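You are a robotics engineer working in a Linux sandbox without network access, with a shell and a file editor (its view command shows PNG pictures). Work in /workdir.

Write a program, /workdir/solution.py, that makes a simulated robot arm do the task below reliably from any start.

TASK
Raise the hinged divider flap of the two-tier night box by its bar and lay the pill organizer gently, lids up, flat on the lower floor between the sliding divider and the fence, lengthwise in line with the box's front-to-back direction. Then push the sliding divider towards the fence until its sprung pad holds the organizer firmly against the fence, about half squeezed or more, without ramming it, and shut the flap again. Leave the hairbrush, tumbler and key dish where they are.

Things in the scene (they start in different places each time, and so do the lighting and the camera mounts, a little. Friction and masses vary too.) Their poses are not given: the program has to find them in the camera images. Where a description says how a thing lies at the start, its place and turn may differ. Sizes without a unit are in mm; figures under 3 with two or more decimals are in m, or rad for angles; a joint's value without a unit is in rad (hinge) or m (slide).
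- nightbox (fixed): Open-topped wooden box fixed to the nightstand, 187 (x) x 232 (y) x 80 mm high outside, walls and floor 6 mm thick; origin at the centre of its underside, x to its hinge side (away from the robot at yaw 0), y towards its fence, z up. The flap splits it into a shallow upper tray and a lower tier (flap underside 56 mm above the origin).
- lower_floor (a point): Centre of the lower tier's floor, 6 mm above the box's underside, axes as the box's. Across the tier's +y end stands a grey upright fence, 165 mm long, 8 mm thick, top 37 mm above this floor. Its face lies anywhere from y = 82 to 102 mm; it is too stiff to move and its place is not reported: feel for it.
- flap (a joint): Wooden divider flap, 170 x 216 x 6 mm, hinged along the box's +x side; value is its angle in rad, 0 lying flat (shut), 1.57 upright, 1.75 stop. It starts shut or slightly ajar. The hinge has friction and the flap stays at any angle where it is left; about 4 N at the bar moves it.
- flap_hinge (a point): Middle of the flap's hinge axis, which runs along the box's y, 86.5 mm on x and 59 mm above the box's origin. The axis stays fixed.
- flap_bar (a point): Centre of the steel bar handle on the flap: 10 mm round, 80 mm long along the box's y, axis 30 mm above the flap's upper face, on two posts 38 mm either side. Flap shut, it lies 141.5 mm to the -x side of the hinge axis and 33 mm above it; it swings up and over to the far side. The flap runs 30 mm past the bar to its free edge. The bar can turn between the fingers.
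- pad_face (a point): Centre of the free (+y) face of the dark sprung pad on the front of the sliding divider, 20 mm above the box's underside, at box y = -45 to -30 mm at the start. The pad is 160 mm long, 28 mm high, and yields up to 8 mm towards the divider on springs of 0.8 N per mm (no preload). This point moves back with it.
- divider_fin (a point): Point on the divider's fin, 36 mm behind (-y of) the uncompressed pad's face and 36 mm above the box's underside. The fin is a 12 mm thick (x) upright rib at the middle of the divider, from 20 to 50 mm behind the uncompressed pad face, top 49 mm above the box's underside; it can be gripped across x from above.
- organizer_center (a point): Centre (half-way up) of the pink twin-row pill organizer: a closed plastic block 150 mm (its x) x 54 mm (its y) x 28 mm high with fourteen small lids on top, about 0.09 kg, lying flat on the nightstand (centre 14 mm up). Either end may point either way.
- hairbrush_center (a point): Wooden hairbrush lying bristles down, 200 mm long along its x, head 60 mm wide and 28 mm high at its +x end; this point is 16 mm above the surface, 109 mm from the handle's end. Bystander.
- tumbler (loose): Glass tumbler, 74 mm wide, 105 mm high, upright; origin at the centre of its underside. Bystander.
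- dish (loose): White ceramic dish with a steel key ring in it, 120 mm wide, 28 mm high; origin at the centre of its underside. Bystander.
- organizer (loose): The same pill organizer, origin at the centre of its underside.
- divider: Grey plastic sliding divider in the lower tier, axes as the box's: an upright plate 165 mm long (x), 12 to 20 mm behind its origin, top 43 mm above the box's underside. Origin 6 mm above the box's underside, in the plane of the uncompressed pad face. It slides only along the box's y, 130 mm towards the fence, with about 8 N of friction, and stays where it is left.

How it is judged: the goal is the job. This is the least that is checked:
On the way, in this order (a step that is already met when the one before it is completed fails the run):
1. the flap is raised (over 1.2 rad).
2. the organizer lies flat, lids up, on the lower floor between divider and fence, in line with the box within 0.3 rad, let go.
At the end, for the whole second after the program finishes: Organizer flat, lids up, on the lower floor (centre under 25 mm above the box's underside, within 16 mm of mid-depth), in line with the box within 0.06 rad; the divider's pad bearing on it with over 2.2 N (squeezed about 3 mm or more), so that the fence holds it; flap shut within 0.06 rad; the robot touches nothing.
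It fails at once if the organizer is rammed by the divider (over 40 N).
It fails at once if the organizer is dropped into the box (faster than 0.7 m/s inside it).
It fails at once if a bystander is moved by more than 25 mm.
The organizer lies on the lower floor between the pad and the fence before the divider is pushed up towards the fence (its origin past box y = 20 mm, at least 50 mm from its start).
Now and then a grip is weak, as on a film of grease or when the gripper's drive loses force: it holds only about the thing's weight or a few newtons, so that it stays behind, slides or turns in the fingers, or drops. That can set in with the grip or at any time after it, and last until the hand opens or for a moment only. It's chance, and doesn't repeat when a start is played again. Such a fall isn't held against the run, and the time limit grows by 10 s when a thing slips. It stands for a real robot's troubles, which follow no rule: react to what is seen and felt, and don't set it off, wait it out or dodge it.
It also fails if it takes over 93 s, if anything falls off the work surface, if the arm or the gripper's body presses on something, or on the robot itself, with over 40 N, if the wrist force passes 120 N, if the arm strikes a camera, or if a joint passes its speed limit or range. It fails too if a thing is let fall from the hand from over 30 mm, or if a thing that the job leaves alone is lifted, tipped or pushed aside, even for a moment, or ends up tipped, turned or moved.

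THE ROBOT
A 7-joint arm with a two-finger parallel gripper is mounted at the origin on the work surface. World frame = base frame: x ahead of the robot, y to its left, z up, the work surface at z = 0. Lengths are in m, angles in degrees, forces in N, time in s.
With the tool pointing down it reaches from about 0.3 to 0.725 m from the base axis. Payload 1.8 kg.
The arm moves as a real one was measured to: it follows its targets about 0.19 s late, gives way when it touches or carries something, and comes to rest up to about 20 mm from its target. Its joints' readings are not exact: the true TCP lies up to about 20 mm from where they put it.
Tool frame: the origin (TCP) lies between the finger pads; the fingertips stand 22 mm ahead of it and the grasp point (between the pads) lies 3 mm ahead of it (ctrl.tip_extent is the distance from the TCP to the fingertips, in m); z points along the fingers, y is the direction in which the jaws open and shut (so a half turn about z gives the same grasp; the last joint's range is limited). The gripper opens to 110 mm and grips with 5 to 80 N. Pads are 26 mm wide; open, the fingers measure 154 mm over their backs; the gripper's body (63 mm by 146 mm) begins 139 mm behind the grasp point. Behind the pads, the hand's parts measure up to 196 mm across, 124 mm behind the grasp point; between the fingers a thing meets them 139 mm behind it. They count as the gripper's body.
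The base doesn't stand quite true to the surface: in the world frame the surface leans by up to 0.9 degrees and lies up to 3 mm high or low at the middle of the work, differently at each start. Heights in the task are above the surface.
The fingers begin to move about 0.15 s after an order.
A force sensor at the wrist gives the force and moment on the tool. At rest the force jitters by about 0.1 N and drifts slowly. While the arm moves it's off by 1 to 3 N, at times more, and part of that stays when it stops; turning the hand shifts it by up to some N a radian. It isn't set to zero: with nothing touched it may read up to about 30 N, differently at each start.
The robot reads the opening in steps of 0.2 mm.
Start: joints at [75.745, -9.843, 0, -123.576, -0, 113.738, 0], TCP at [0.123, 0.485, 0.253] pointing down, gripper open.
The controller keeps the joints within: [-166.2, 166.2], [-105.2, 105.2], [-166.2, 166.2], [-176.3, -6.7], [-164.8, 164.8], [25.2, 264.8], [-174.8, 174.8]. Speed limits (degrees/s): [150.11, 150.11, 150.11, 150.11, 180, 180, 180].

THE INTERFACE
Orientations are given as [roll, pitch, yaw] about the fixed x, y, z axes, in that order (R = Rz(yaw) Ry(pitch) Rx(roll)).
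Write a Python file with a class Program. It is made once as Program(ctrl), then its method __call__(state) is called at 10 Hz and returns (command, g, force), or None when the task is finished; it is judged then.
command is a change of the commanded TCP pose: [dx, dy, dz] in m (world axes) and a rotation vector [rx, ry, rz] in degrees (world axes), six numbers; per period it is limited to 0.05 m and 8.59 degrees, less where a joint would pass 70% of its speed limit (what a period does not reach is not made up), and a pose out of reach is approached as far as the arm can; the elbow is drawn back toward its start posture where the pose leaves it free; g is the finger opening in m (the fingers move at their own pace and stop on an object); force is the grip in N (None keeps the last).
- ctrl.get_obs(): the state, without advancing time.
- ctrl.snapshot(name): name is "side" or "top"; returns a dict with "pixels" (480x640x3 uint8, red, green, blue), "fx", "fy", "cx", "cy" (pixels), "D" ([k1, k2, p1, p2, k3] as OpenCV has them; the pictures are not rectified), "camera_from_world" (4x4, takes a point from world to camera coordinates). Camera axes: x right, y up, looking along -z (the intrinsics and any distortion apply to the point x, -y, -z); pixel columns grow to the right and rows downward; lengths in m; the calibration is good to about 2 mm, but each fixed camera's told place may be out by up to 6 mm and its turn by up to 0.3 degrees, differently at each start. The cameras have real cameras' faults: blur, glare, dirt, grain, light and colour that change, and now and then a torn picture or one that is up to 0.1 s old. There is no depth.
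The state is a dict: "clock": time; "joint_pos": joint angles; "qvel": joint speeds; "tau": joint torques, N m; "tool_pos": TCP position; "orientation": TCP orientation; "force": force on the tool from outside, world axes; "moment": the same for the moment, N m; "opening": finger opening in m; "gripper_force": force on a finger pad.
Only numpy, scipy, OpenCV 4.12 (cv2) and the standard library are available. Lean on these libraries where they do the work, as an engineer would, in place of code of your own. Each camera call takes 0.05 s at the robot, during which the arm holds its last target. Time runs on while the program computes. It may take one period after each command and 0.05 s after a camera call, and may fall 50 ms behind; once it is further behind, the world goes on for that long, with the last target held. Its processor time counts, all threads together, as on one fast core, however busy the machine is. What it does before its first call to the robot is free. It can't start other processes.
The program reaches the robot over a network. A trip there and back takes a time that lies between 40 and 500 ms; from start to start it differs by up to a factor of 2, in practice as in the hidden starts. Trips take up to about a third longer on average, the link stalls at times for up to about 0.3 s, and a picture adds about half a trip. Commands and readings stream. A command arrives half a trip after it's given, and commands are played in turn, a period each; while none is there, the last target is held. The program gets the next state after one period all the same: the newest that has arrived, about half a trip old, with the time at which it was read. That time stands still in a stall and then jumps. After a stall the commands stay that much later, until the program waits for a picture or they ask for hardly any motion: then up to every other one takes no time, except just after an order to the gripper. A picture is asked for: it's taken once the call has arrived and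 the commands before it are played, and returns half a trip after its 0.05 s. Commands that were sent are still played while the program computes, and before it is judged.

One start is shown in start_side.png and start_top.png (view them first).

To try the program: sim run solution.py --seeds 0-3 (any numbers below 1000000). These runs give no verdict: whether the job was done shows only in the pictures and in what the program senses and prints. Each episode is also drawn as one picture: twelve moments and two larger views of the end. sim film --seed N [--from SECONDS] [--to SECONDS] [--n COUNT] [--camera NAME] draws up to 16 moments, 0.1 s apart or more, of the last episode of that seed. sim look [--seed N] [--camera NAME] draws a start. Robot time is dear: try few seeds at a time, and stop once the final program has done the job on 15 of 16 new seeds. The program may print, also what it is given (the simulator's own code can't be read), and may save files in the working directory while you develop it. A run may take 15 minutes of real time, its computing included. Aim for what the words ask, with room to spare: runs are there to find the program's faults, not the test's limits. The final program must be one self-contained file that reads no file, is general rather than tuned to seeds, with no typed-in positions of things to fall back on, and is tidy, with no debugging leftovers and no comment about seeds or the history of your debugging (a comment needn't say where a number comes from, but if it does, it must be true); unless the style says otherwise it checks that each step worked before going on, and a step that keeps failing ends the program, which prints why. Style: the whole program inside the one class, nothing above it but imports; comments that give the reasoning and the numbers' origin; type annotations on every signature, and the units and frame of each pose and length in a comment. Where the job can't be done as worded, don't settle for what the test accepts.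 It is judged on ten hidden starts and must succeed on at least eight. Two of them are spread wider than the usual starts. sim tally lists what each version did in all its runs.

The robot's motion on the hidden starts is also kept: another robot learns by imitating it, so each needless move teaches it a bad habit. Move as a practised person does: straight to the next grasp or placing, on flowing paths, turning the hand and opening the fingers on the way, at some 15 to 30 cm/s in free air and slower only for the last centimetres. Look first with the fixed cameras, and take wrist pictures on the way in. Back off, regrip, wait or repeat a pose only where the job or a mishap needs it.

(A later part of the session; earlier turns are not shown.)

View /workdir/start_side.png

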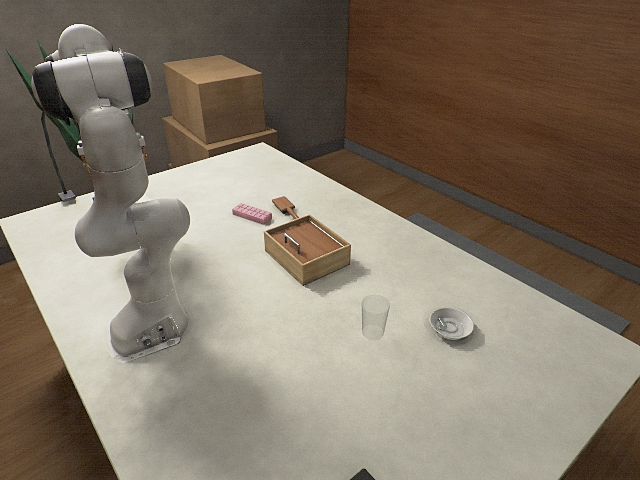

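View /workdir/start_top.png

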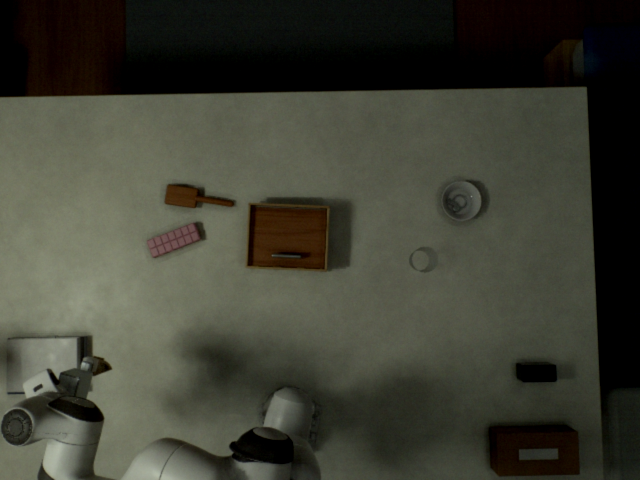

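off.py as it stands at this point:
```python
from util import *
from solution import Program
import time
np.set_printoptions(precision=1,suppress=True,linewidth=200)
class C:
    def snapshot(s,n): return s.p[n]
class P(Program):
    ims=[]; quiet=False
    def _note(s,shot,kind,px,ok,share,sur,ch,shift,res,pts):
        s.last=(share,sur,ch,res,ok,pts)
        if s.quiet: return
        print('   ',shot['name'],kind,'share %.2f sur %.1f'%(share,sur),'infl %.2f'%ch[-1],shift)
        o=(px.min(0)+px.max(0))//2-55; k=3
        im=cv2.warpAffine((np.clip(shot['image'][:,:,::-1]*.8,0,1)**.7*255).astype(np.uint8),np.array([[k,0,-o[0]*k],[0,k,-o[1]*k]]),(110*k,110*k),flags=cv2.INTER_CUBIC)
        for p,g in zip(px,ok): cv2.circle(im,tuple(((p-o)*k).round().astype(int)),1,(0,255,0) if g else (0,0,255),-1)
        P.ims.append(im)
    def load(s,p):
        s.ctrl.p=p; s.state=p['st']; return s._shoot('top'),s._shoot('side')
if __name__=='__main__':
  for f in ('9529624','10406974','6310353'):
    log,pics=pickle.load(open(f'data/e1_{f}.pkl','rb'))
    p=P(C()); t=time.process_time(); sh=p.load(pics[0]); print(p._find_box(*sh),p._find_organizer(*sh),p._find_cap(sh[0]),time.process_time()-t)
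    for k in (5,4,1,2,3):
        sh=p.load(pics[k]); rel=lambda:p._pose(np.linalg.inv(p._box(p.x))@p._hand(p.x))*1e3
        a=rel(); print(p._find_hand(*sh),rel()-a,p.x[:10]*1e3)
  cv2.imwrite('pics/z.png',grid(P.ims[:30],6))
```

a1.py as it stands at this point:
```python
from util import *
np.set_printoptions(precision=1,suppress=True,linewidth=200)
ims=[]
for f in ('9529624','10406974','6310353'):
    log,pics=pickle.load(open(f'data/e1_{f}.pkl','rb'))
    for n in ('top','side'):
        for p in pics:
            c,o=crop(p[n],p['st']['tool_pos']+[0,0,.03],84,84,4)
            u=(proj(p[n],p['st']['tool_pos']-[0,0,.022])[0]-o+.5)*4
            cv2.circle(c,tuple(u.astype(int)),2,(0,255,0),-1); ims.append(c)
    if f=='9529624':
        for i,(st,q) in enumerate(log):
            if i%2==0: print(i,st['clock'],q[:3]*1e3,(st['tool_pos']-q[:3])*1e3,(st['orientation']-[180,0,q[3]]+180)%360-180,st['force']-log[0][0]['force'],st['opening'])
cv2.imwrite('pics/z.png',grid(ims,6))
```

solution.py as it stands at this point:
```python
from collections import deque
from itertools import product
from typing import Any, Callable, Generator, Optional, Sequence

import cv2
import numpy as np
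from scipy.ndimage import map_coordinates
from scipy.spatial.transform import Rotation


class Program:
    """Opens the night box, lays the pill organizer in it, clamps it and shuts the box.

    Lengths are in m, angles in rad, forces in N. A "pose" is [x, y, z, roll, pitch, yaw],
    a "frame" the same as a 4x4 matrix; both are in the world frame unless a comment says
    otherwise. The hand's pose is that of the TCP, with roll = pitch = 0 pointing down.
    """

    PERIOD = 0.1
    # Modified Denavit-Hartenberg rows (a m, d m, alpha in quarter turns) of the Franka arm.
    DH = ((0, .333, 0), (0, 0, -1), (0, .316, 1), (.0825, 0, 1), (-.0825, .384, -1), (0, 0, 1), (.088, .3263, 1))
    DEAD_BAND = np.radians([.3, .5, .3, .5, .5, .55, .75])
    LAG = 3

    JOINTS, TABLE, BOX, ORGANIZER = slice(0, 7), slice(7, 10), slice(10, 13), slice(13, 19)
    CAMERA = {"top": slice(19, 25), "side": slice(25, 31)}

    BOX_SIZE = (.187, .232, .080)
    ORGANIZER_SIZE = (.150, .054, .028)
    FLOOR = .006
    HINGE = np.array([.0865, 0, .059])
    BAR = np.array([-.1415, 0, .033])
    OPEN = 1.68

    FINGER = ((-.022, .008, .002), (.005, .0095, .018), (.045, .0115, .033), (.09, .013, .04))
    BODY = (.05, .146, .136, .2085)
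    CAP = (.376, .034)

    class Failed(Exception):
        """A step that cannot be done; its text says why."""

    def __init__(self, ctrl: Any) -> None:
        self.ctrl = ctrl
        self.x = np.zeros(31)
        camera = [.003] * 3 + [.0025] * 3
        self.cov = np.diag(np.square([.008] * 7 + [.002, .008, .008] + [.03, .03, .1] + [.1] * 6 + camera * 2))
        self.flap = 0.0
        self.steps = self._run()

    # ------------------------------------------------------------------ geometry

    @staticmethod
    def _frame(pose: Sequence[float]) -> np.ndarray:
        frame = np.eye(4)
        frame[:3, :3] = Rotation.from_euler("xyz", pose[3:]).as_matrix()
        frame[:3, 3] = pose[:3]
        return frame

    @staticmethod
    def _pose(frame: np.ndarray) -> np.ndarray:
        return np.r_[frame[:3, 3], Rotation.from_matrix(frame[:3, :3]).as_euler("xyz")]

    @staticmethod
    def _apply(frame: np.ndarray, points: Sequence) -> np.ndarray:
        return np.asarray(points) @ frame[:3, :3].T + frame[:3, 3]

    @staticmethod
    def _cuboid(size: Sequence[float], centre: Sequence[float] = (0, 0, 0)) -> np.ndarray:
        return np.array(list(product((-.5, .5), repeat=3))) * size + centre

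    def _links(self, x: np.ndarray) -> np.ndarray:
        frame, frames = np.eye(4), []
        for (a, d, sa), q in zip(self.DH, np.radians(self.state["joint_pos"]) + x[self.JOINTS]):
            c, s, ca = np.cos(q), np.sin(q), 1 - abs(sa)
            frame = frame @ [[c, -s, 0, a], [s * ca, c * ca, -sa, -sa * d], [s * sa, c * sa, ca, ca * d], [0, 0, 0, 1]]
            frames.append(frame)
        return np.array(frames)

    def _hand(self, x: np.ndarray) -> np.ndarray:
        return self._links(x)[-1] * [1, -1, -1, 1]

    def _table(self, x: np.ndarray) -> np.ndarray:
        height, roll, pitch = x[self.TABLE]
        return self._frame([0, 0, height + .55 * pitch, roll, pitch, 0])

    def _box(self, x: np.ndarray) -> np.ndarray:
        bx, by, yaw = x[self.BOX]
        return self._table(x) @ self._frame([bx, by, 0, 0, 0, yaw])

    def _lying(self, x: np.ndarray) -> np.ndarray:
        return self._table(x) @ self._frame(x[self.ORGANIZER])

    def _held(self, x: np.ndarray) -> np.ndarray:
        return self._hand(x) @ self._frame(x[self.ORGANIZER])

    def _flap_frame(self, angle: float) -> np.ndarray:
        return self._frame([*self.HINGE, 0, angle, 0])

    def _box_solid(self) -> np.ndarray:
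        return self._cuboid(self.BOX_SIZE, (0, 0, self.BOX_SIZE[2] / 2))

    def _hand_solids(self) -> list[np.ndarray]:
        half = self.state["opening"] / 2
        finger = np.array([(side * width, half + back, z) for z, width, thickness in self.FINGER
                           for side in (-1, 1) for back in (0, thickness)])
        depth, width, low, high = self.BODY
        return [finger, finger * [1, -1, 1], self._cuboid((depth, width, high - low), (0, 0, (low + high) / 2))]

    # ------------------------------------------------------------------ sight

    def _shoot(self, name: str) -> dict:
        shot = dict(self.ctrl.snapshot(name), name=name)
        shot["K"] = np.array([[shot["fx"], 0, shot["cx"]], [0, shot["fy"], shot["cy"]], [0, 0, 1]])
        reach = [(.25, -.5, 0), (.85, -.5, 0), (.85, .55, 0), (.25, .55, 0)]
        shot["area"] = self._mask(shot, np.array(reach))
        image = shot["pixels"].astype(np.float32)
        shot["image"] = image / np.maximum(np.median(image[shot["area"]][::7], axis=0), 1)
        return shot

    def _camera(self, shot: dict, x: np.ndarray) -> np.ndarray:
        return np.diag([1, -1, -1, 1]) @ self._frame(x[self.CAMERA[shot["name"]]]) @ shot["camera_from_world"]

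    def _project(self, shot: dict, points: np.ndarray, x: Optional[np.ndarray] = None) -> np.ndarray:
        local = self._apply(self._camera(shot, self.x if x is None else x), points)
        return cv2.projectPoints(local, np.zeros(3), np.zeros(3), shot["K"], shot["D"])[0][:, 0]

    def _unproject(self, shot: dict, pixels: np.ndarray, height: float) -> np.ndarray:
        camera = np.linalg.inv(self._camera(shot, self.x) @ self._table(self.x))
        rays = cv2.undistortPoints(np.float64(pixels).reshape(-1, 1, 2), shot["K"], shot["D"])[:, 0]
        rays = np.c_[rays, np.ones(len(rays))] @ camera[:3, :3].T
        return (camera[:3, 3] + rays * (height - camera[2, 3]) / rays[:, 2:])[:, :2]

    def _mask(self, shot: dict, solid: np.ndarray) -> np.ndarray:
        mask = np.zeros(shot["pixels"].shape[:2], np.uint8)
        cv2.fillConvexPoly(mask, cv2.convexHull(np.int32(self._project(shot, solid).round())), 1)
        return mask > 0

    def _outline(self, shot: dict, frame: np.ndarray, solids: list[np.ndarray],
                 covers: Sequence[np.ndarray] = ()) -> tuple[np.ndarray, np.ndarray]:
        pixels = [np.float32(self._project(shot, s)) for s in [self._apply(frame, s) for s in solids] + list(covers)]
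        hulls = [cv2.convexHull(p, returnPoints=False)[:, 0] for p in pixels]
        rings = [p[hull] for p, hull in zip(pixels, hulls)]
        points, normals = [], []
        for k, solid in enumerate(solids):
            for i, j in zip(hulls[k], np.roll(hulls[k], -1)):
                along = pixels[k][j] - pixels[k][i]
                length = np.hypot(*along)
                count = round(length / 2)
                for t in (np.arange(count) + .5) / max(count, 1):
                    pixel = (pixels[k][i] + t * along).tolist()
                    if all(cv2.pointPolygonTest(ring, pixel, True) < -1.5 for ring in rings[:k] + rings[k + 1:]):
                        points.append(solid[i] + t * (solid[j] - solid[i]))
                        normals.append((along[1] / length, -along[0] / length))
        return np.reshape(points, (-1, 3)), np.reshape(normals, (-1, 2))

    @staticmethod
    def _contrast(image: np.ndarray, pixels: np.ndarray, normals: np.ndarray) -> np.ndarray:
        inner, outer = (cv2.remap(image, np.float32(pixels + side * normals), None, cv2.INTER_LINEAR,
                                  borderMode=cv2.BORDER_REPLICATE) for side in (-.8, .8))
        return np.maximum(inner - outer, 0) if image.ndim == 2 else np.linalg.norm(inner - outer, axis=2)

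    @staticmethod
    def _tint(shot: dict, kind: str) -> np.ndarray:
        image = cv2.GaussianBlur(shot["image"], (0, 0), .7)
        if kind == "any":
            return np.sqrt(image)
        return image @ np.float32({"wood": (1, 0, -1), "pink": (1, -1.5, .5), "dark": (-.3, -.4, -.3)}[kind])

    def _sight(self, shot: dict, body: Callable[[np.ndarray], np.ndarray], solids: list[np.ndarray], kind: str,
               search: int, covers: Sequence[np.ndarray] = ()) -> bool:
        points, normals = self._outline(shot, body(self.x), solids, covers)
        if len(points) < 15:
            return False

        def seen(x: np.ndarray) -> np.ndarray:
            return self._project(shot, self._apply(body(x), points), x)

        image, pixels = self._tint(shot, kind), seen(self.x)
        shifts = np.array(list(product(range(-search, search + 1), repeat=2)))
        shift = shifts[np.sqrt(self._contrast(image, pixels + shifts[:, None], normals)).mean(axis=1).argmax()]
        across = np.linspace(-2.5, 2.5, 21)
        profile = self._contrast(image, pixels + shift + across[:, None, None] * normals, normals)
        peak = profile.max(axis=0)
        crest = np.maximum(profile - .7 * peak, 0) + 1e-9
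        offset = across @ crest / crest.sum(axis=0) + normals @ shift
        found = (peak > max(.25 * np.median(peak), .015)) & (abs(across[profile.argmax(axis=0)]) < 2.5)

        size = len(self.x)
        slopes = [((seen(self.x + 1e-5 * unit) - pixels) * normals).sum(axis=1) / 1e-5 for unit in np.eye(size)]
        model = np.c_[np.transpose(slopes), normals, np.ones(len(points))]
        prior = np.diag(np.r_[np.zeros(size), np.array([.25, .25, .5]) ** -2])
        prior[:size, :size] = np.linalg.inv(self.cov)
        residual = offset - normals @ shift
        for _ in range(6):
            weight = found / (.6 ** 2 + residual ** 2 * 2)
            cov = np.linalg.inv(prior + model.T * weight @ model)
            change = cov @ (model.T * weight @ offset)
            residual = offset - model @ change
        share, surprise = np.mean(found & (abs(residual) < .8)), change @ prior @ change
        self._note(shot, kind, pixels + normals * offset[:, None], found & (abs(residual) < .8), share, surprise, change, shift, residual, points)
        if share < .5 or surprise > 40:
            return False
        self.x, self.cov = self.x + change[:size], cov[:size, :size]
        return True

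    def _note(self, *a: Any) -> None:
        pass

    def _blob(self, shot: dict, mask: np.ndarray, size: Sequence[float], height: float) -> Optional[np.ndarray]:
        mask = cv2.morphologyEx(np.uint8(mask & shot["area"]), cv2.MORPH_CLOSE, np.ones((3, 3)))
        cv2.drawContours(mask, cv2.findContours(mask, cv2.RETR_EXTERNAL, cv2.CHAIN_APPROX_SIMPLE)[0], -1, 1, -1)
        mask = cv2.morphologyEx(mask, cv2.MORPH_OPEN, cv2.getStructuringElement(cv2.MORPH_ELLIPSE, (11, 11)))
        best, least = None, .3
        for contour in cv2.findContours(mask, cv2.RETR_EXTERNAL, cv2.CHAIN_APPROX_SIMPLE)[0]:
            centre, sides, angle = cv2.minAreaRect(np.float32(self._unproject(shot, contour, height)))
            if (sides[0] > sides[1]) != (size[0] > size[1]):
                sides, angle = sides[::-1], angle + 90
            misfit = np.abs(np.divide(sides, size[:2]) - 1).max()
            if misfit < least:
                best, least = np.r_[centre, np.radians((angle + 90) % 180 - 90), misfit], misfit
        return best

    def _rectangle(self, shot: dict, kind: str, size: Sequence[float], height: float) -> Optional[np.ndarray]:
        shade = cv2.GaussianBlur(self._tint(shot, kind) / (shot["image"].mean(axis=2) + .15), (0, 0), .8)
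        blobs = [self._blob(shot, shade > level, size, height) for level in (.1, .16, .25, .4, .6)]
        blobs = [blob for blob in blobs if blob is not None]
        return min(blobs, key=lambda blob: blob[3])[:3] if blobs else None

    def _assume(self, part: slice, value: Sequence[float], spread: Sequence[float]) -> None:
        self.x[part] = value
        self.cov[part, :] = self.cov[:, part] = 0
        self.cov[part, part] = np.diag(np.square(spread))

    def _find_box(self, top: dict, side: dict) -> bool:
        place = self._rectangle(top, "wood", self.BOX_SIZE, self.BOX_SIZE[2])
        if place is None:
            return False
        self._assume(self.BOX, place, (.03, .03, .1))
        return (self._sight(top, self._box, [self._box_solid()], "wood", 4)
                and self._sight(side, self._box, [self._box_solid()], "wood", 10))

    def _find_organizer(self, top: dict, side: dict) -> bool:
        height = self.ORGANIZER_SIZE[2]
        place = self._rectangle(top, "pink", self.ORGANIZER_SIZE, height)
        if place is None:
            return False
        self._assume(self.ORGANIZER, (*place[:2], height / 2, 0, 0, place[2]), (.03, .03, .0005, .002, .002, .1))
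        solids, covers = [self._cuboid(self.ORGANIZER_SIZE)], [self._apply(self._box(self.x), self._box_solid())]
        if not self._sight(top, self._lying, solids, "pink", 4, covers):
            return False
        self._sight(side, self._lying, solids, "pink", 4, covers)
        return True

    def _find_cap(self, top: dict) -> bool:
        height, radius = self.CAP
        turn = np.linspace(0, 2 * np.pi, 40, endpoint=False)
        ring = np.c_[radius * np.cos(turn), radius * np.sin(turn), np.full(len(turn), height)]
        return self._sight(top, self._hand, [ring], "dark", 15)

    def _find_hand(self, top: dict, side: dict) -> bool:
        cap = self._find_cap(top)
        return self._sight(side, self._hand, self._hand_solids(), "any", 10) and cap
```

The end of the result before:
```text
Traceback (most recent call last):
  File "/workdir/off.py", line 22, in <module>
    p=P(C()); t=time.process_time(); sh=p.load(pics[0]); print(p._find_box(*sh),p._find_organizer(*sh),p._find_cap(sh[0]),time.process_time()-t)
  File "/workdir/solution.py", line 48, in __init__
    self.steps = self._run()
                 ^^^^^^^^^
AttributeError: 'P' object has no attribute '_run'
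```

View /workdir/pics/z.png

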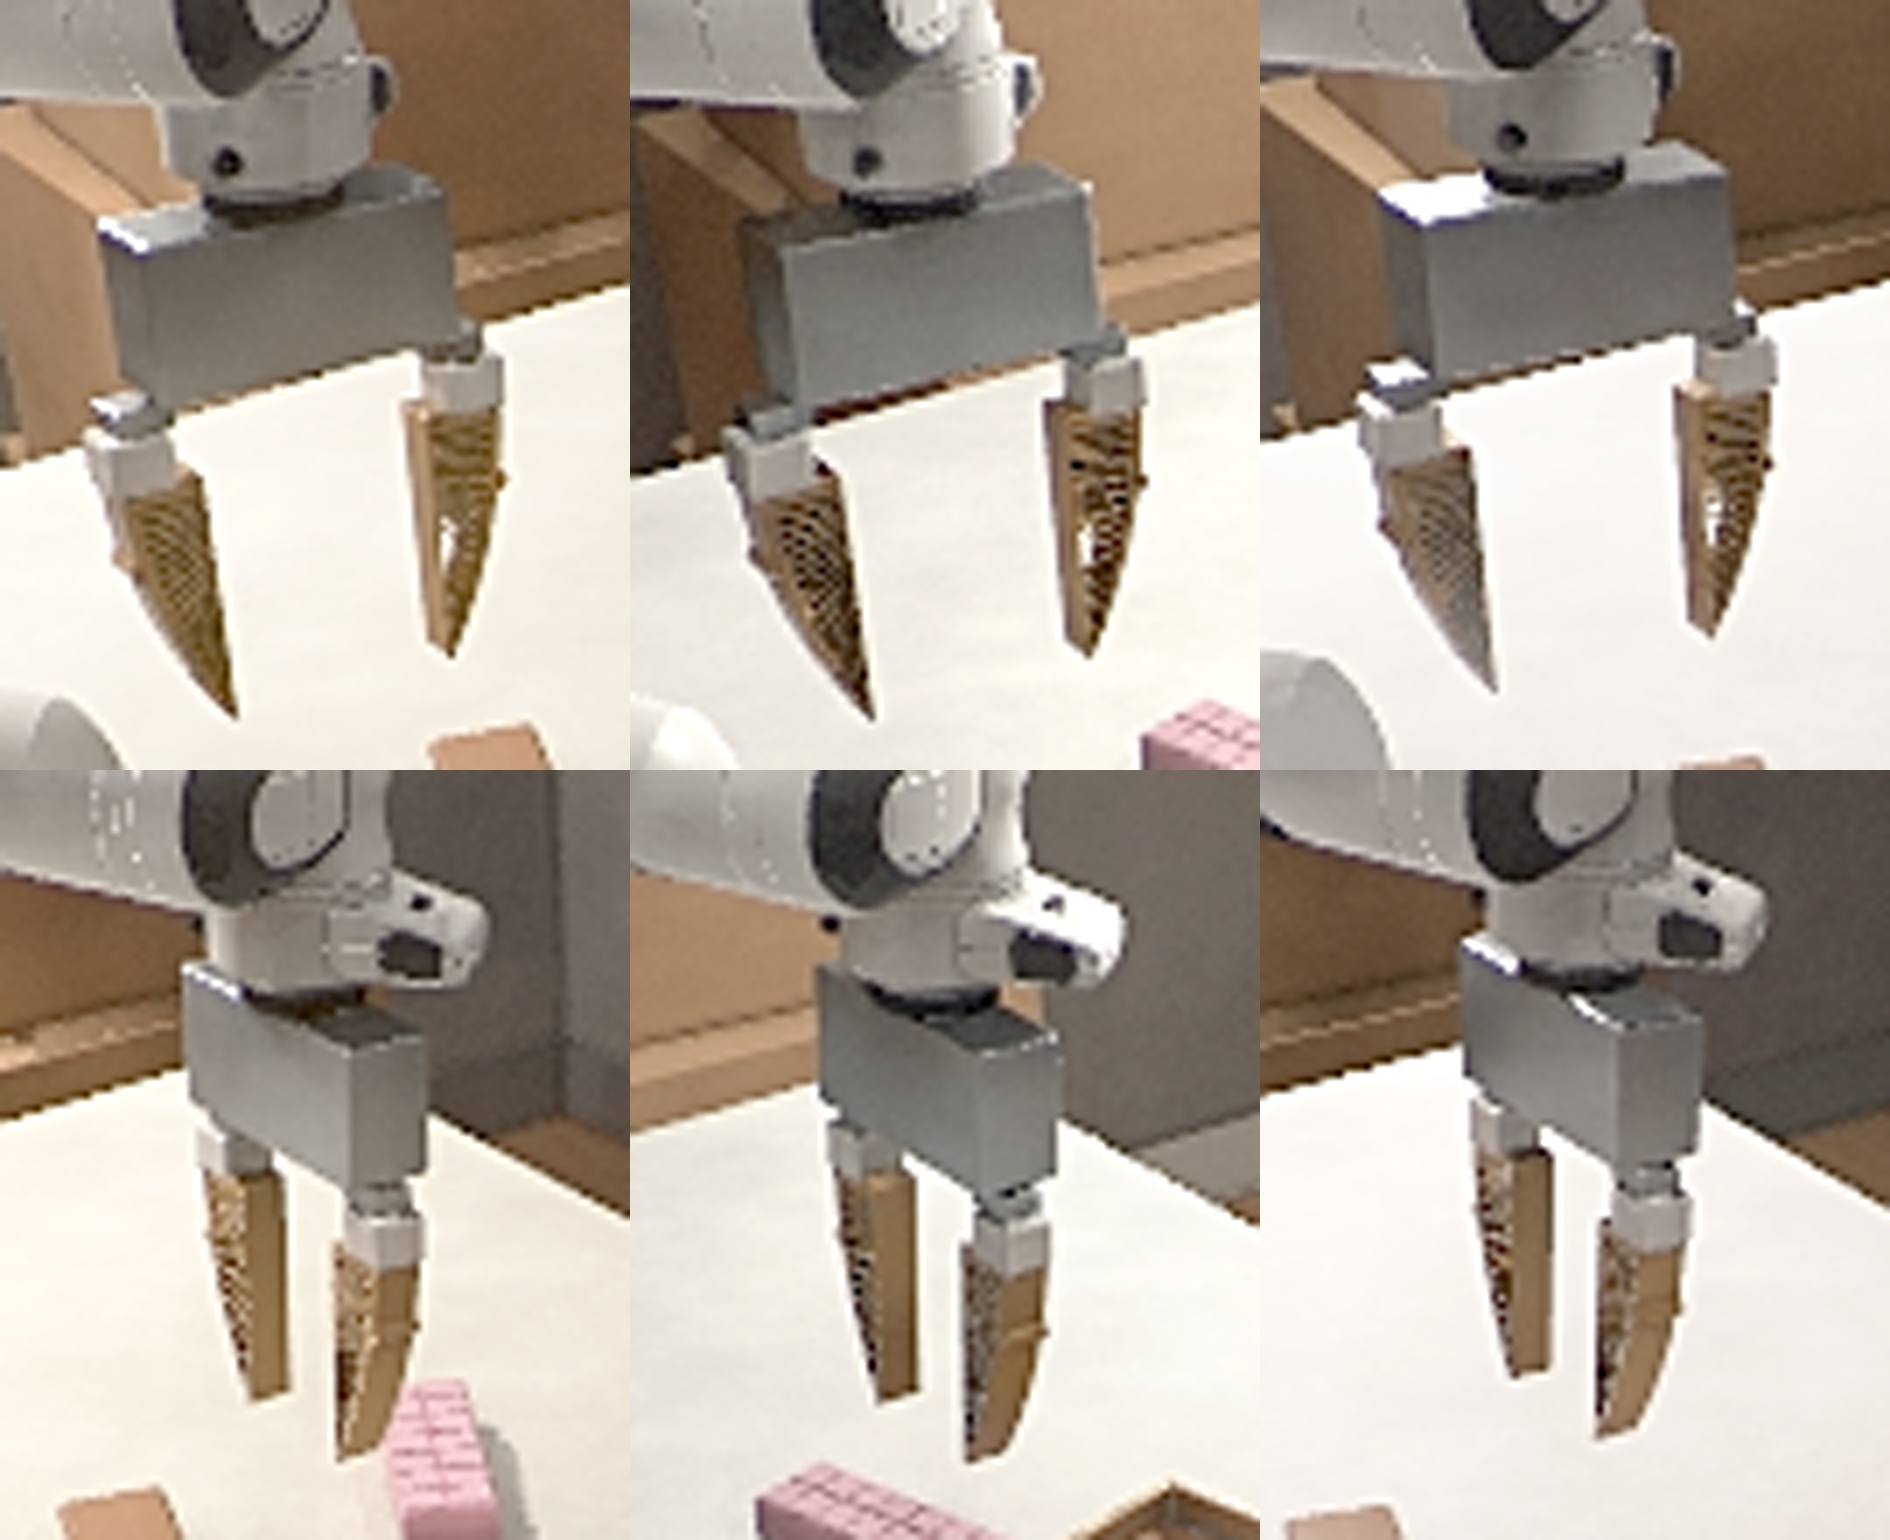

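```bash
cd /workdir; sed -i 's/    ims=\[\]; quiet=False/    ims=[]; quiet=False\n    def _run(s): pass/' off.py; python3 off.py
```

View /workdir/pics/z.png

```text
    top wood share 1.00 sur 0.7 infl 0.39 [-1  0]
    side wood share 1.00 sur 0.8 infl -0.20 [-1  1]
    top pink share 0.87 sur 0.2 infl 0.12 [-2  0]
    side pink share 1.00 sur 1.2 infl -0.26 [0 0]
    top dark share 0.60 sur 14.9 infl 0.19 [-9  1]
True True True 0.17647184100000002
    top dark share 1.00 sur 13.6 infl -0.31 [6 2]
    side any share 0.60 sur 32.4 infl 0.04 [-6  7]
True [-17.3 -13.  -11.6   3.7  40.6 -21.9] [ -5.9  26.5   2.3  18.2   8.6 -24.1   6.3   0.3   5.5   0.4]
    top dark share 0.95 sur 2.4 infl -0.32 [ 0 -1]
    side any share 0.66 sur 3.5 infl -0.01 [0 1]
True [-0.2 -1.  -1.2 -2.7  3.9 -4. ] [ -8.9  26.9   5.5  17.6   8.  -27.1  10.1   0.4   6.8   0.3]
    top dark share 0.78 sur 3.9 infl -0.10 [1 1]
    side any share 0.72 sur 18.7 infl -0.25 [0 2]
True [-1.7 -1.9 -2.8  5.4  0.2  0.5] [ -2.6  18.8   1.   11.4  12.3 -31.4   9.1   2.2  10.3   1.5]
    top dark share 1.00 sur 0.8 infl -0.12 [0 0]
    side any share 0.69 sur 3.5 infl -0.25 [0 0]
True [-0.8 -0.2 -0.1  1.4 -1.   2.4] [ -2.1  17.8   0.   10.6  12.1 -32.7   6.2   2.2   9.8   1.4]
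    top dark share 0.95 sur 7.4 infl -0.20 [ 0 -1]
    side any share 0.64 sur 2.2 infl -0.46 [0 0]
True [ 0.7  0.4 -0.8  0.3 -2.   1. ] [ -2.8  17.4   2.    6.4  12.8 -29.3   5.5   1.6   9.3   1.4]
    top wood share 1.00 sur 3.0 infl -0.17 [ 0 -1]
    side wood share 0.95 sur 7.6 infl -0.40 [3 2]
    top pink share 1.00 sur 0.7 infl -0.37 [-1 -1]
    side pink share 1.00 sur 2.0 infl -0.52 [1 1]
    top dark share 0.62 sur 12.0 infl 0.82 [-6  3]
True True True 0.12149445200000009
    top dark share 1.00 sur 8.9 infl -0.56 [5 2]
    side any share 0.52 sur 23.2 infl -0.08 [-5  4]
True [-17.8   0.   -7.9  12.3  31.5 -25.2] [ -3.   15.1   3.5  12.8  15.6 -22.5   8.4  -0.4   6.2   1.2]
    top dark share 0.88 sur 2.3 infl -0.37 [1 0]
    side any share 0.61 sur 4.9 infl -0.02 [0 1]
True [-0.9 -1.2 -1.6 -3.9  3.2 -3.7] [ -5.9  17.2   6.7  12.6  13.8 -24.6  12.7  -0.6   7.5   1.7]
    top dark share 0.78 sur 3.5 infl -0.10 [1 0]
    side any share 0.53 sur 12.1 infl -0.24 [0 2]
True [-1.4 -0.5 -2.6  1.4  1.6  0.4] [ -1.6  10.7   4.1   7.6  15.5 -27.3  12.4   0.8  11.    3.9]
    top dark share 1.00 sur 0.3 infl -0.24 [0 0]
    side any share 0.55 sur 2.4 infl -0.38 [0 0]
True [-0.5  0.2 -0.1  1.1 -1.   2.1] [ -1.2  10.1   3.6   6.9  15.6 -28.2  10.    0.8  10.5   3.8]
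    top dark share 0.95 sur 3.3 infl -0.46 [ 0 -1]
    side any share 0.66 sur 2.7 infl -0.21 [1 0]
True [ 0.5 -0.1 -0.8  1.  -1.3  1.7] [ -0.4  10.1   3.5   4.   15.8 -26.    9.    0.3   9.4   3.5]
    top wood share 1.00 sur 1.4 infl 0.14 [ 0 -1]
    side wood share 1.00 sur 2.7 infl -0.14 [ 1 -1]
    top pink share 0.99 sur 0.4 infl -0.25 [-2  0]
    side pink share 1.00 sur 0.9 infl -0.45 [0 0]
    top dark share 0.42 sur 15.7 infl -0.32 [-9 -1]
True True False 0.129432663
    top dark share 1.00 sur 4.7 infl -0.02 [-1 -4]
    side any share 0.58 sur 20.1 infl -0.03 [-5  2]
True [ -6.8   8.6  -7.5  15.2  35.1 -10.6] [  1.2   9.6   2.9  -3.5  14.4 -24.7   6.   -0.2   4.8  -7.2]
    top dark share 0.75 sur 14.1 infl -0.37 [-3 -1]
    side any share 0.60 sur 1.6 infl 0.02 [0 0]
True [ 0.6  1.7 -0.7 -3.9 -1.2 -8.2] [  2.3  14.6  -2.8   6.9  13.  -30.5  10.3   1.3   5.8  -6.8]
    top dark share 0.88 sur 5.9 infl -0.39 [-1  1]
    side any share 0.64 sur 13.7 infl -0.18 [0 2]
True [-0.8 -1.1 -1.4 -2.   2.5  1.4] [ -1.   12.    3.7   5.6  14.7 -31.9   9.7   2.3   8.4  -5.1]
    top dark share 1.00 sur 3.5 infl -0.13 [1 1]
    side any share 0.60 sur 2.2 infl -0.34 [0 0]
True [-0.9 -0.2  0.4 -0.1 -0.7  1.6] [ -0.5  10.5   1.7   5.   14.7 -32.9   6.5   2.3   8.5  -4.9]
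    top dark share 0.85 sur 6.3 infl -0.07 [ 0 -1]
    side any share 0.65 sur 1.1 infl -0.40 [0 0]
True [ 0.2 -0.1  0.2  0.3 -0.5  0.5] [ -1.9   8.8   4.1   2.   14.2 -32.    6.5   1.9   8.8  -4.6]
```

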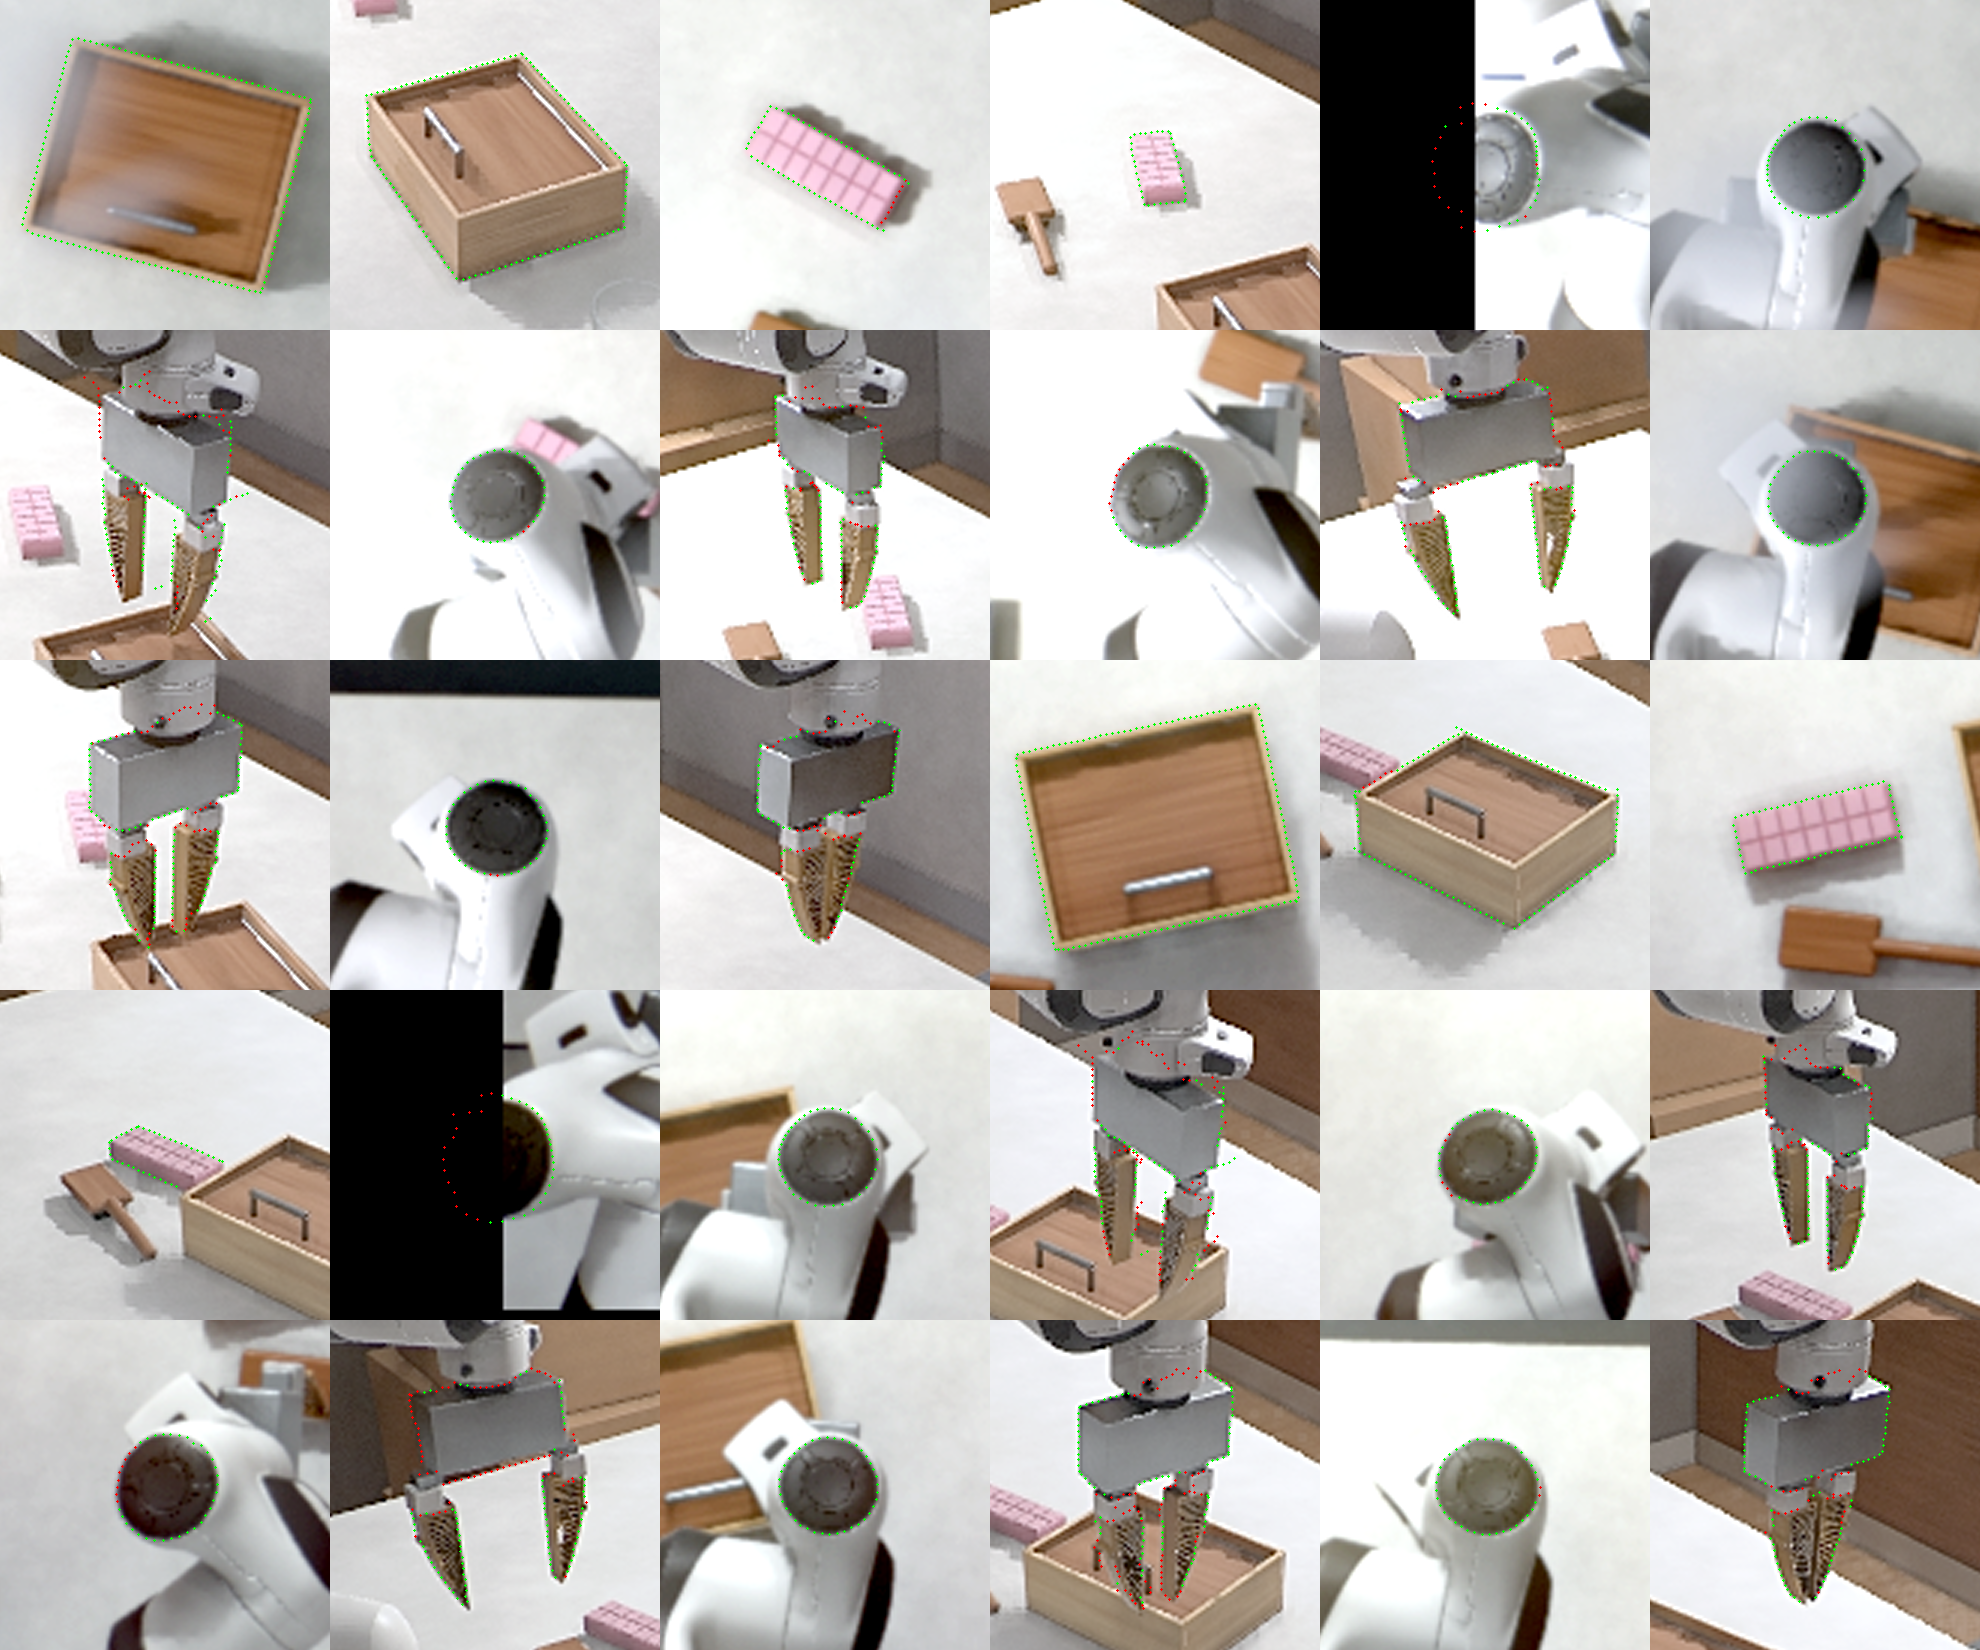

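```bash
cd /workdir; python3 - <<'E'
s=open('solution.py').read()
s=s.replace('''        return self._sight(side, self._hand, self._hand_solids(), "any", 10) and cap
''','''        out = self.state["opening"] / 2 + .02
        covers = [self._cuboid((.07, .07, .06), (0, 0, .25))]
        covers += [self._cuboid((.028, .046, .045), (0, y, .112)) for y in (-out, out)]
        covers = [self._apply(self._hand(self.x), cover) for cover in covers]
        return self._sight(side, self._hand, self._hand_solids(), "any", 10, covers) and cap
''')
open('solution.py','w').write(s)
E
cat > cal.py <<'E'
from off import *
import sys
D=[pickle.load(open(f'data/e1_{f}.pkl','rb'))[1] for f in ('9529624','10406974','6310353')]
def ev(**kw):
    tot=np.zeros(4);xs=[]
    for pics in D:
        p=P(C());p.quiet=True;p.__dict__.update(kw); sh=p.load(pics[0]); p._find_box(*sh),p._find_organizer(*sh),p._find_cap(sh[0]); tot[0]+=p.last[1]
        for k in (4,5,1,2,3):
            sh=p.load(pics[k]); p._find_cap(sh[0]); tot[0]+=p.last[1]
            p._find_cap=lambda t:True; p._find_hand(*sh); del p._find_cap; tot[1]+=p.last[1]; tot[2]+=p.last[0]/.15; tot[3]+=p.last[2][-1]/1.5
        xs.append(p.x[:7]*1e3)
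    print(kw,tot,*xs)
if __name__=='__main__':
  for h in (.386,.396,.402,.408,.416): ev(CAP=(h,.033))
  for dz in (-.004,-.002,.002,.004): ev(CAP=(.402,.033),BODY=(.05,.146,.136+dz,.2085+dz))
  for F in [((-.022, .008, .001), (.005, .0095, .014), (.045, .0115, .029), (.09, .013, .037)),((-.022, .007, .001), (.005, .0085, .016), (.045, .0105, .031), (.09, .013, .038)),((-.022, .008, .001), (.005, .0095, .012), (.045, .0115, .026), (.09, .013, .035))]: ev(CAP=(.402,.033),FINGER=F)
E
python3 cal.py
```

```text
{'CAP': (0.386, 0.033)} [63.8 66.  78.3 -2.1] [ -0.3  16.3  -0.    1.2  15.5 -24.9   7.2] [  0.7   7.3   3.6  -5.4  16.6 -19.3  10.9] [ -0.4   7.9   2.7  -2.2  16.7 -26.2   8.3]
{'CAP': (0.396, 0.033)} [36.2 52.5 77.2 -2.1] [  1.4  14.4  -1.5  -3.6  16.5 -20.    6.7] [  3.    7.4  -0.2  -6.6  17.  -16.3   9.5] [  1.4   6.5   1.2  -6.1  18.  -22.2   8.7]
{'CAP': (0.402, 0.033)} [33.3 50.3 77.7 -2.1] [  2.2  13.6  -2.3  -6.4  17.6 -16.1   7.2] [  4.4   4.9  -0.5 -10.9  19.2 -13.8   9.4] [  2.7   6.7  -0.9  -6.9  18.4 -19.7   9.5]
{'CAP': (0.408, 0.033)} [39.5 47.4 77.5 -2.1] [  3.1  12.6  -3.   -9.6  18.5 -12.6   7.2] [  5.2   5.   -1.6 -12.8  20.  -10.5   9.7] [  3.4   5.4  -1.4 -10.   19.3 -16.8   8.8]
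{'CAP': (0.416, 0.033)} [68.9 53.8 76.4 -2.1] [  4.   11.   -3.7 -13.6  19.8  -8.7   7.1] [  6.3   2.8  -2.2 -17.6  21.6  -6.5   9.2] [  4.2   4.4  -2.  -13.7  20.4 -12.    8.5]
{'CAP': (0.402, 0.033), 'BODY': (0.05, 0.146, 0.132, 0.2045)} [34.1 55.6 73.7 -1.4] [  1.4  12.9  -2.4  -5.   15.7 -18.4   8.1] [  3.9   2.2  -0.7 -10.1  18.3 -17.7   9.2] [  1.8   5.2  -1.2  -5.3  14.9 -23.5   9.6]
{'CAP': (0.402, 0.033), 'BODY': (0.05, 0.146, 0.134, 0.2065)} [34.  51.2 76.4 -1.7] [  1.9  13.2  -2.5  -5.8  16.6 -17.6   8.1] [  4.1   3.   -0.8 -10.7  18.2 -17.   10.5] [  2.3   6.2  -1.   -6.1  17.5 -21.5   9.4]
{'CAP': (0.402, 0.033), 'BODY': (0.05, 0.146, 0.138, 0.2105)} [32.9 51.5 78.  -2.3] [  2.6  14.1  -2.1  -7.3  19.1 -14.3   7. ] [  3.8   7.4  -0.6 -10.1  19.2 -11.5   9. ] [  2.7   7.1  -0.9  -7.8  18.5 -17.3   7.7]
{'CAP': (0.402, 0.033), 'BODY': (0.05, 0.146, 0.14, 0.2125)} [32.5 59.9 77.5 -2.5] [  2.6  15.4  -1.6  -8.2  21.1 -10.7   7. ] [  4.2   8.8  -0.5 -10.5  20.6  -9.8   9.3] [  3.2   8.4  -0.8  -8.2  19.8 -15.3   7.8]
{'CAP': (0.402, 0.033), 'FINGER': ((-0.022, 0.008, 0.001), (0.005, 0.0095, 0.014), (0.045, 0.0115, 0.029), (0.09, 0.013, 0.037))} [32.4 47.6 69.4 -0.3] [  2.5  12.4  -4.1  -7.   12.6 -19.1   1.9] [  5.    5.   -1.3 -10.8  14.4 -15.8   7.3] [  2.6   6.3  -2.6  -7.6  10.5 -24.    9.2]
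{'CAP': (0.402, 0.033), 'FINGER': ((-0.022, 0.007, 0.001), (0.005, 0.0085, 0.016), (0.045, 0.0105, 0.031), (0.09, 0.013, 0.038))} [32.5 45.1 70.9  0. ] [  2.5  12.7  -3.3  -6.8  15.  -17.8   3.6] [  4.6   4.9  -1.1 -11.5  16.7 -14.5   8.7] [  2.7   6.4  -1.7  -7.3  14.3 -21.9   8.6]
{'CAP': (0.402, 0.033), 'FINGER': ((-0.022, 0.008, 0.001), (0.005, 0.0095, 0.012), (0.045, 0.0115, 0.026), (0.09, 0.013, 0.035))} [32.4 53.4 62.7  0.5] [  3.   12.2  -4.4  -7.2  11.7 -19.   -5.2] [  5.5   5.1  -2.2 -10.9  11.4 -16.4   1. ] [  2.9   7.   -2.9  -8.    8.7 -25.5   5.1]
```

```bash
cd /workdir; sed -i 's/CAP = (.376, .034)/CAP = (.401, .033)/' solution.py; cat > cal2.py <<'E'
from cal import *
for pics in D:
    p=P(C());p.quiet=True; sh=p.load(pics[0]); p._find_box(*sh),p._find_organizer(*sh),p._find_cap(sh[0])
    for k in (4,5,1,2,3): p._find_hand(*p.load(pics[k]))
    for k,j in ((0,0),(1,0),(4,0),(1,1),(4,1)):
        sh=p.load(pics[k])[j]; H=p._hand(p.x); pts,n=p._outline(sh,H,p._hand_solids()); px=p._project(sh,p._apply(H,pts))
        o=(px.min(0)+px.max(0))//2-40; kk=5
        im=cv2.warpAffine((np.clip(sh['image'][:,:,::-1]*.6,0,1)**.7*255).astype(np.uint8),np.array([[kk,0,-o[0]*kk],[0,kk,-o[1]*kk]]),(80*kk,80*kk),flags=cv2.INTER_CUBIC)
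        for q in px: cv2.circle(im,tuple(((q-o)*kk).round().astype(int)),1,(0,255,0),-1)
        P.ims.append(im)
cv2.imwrite('pics/z.png',grid(P.ims,5))
E
python3 cal2.py
```

View /workdir/pics/z.png

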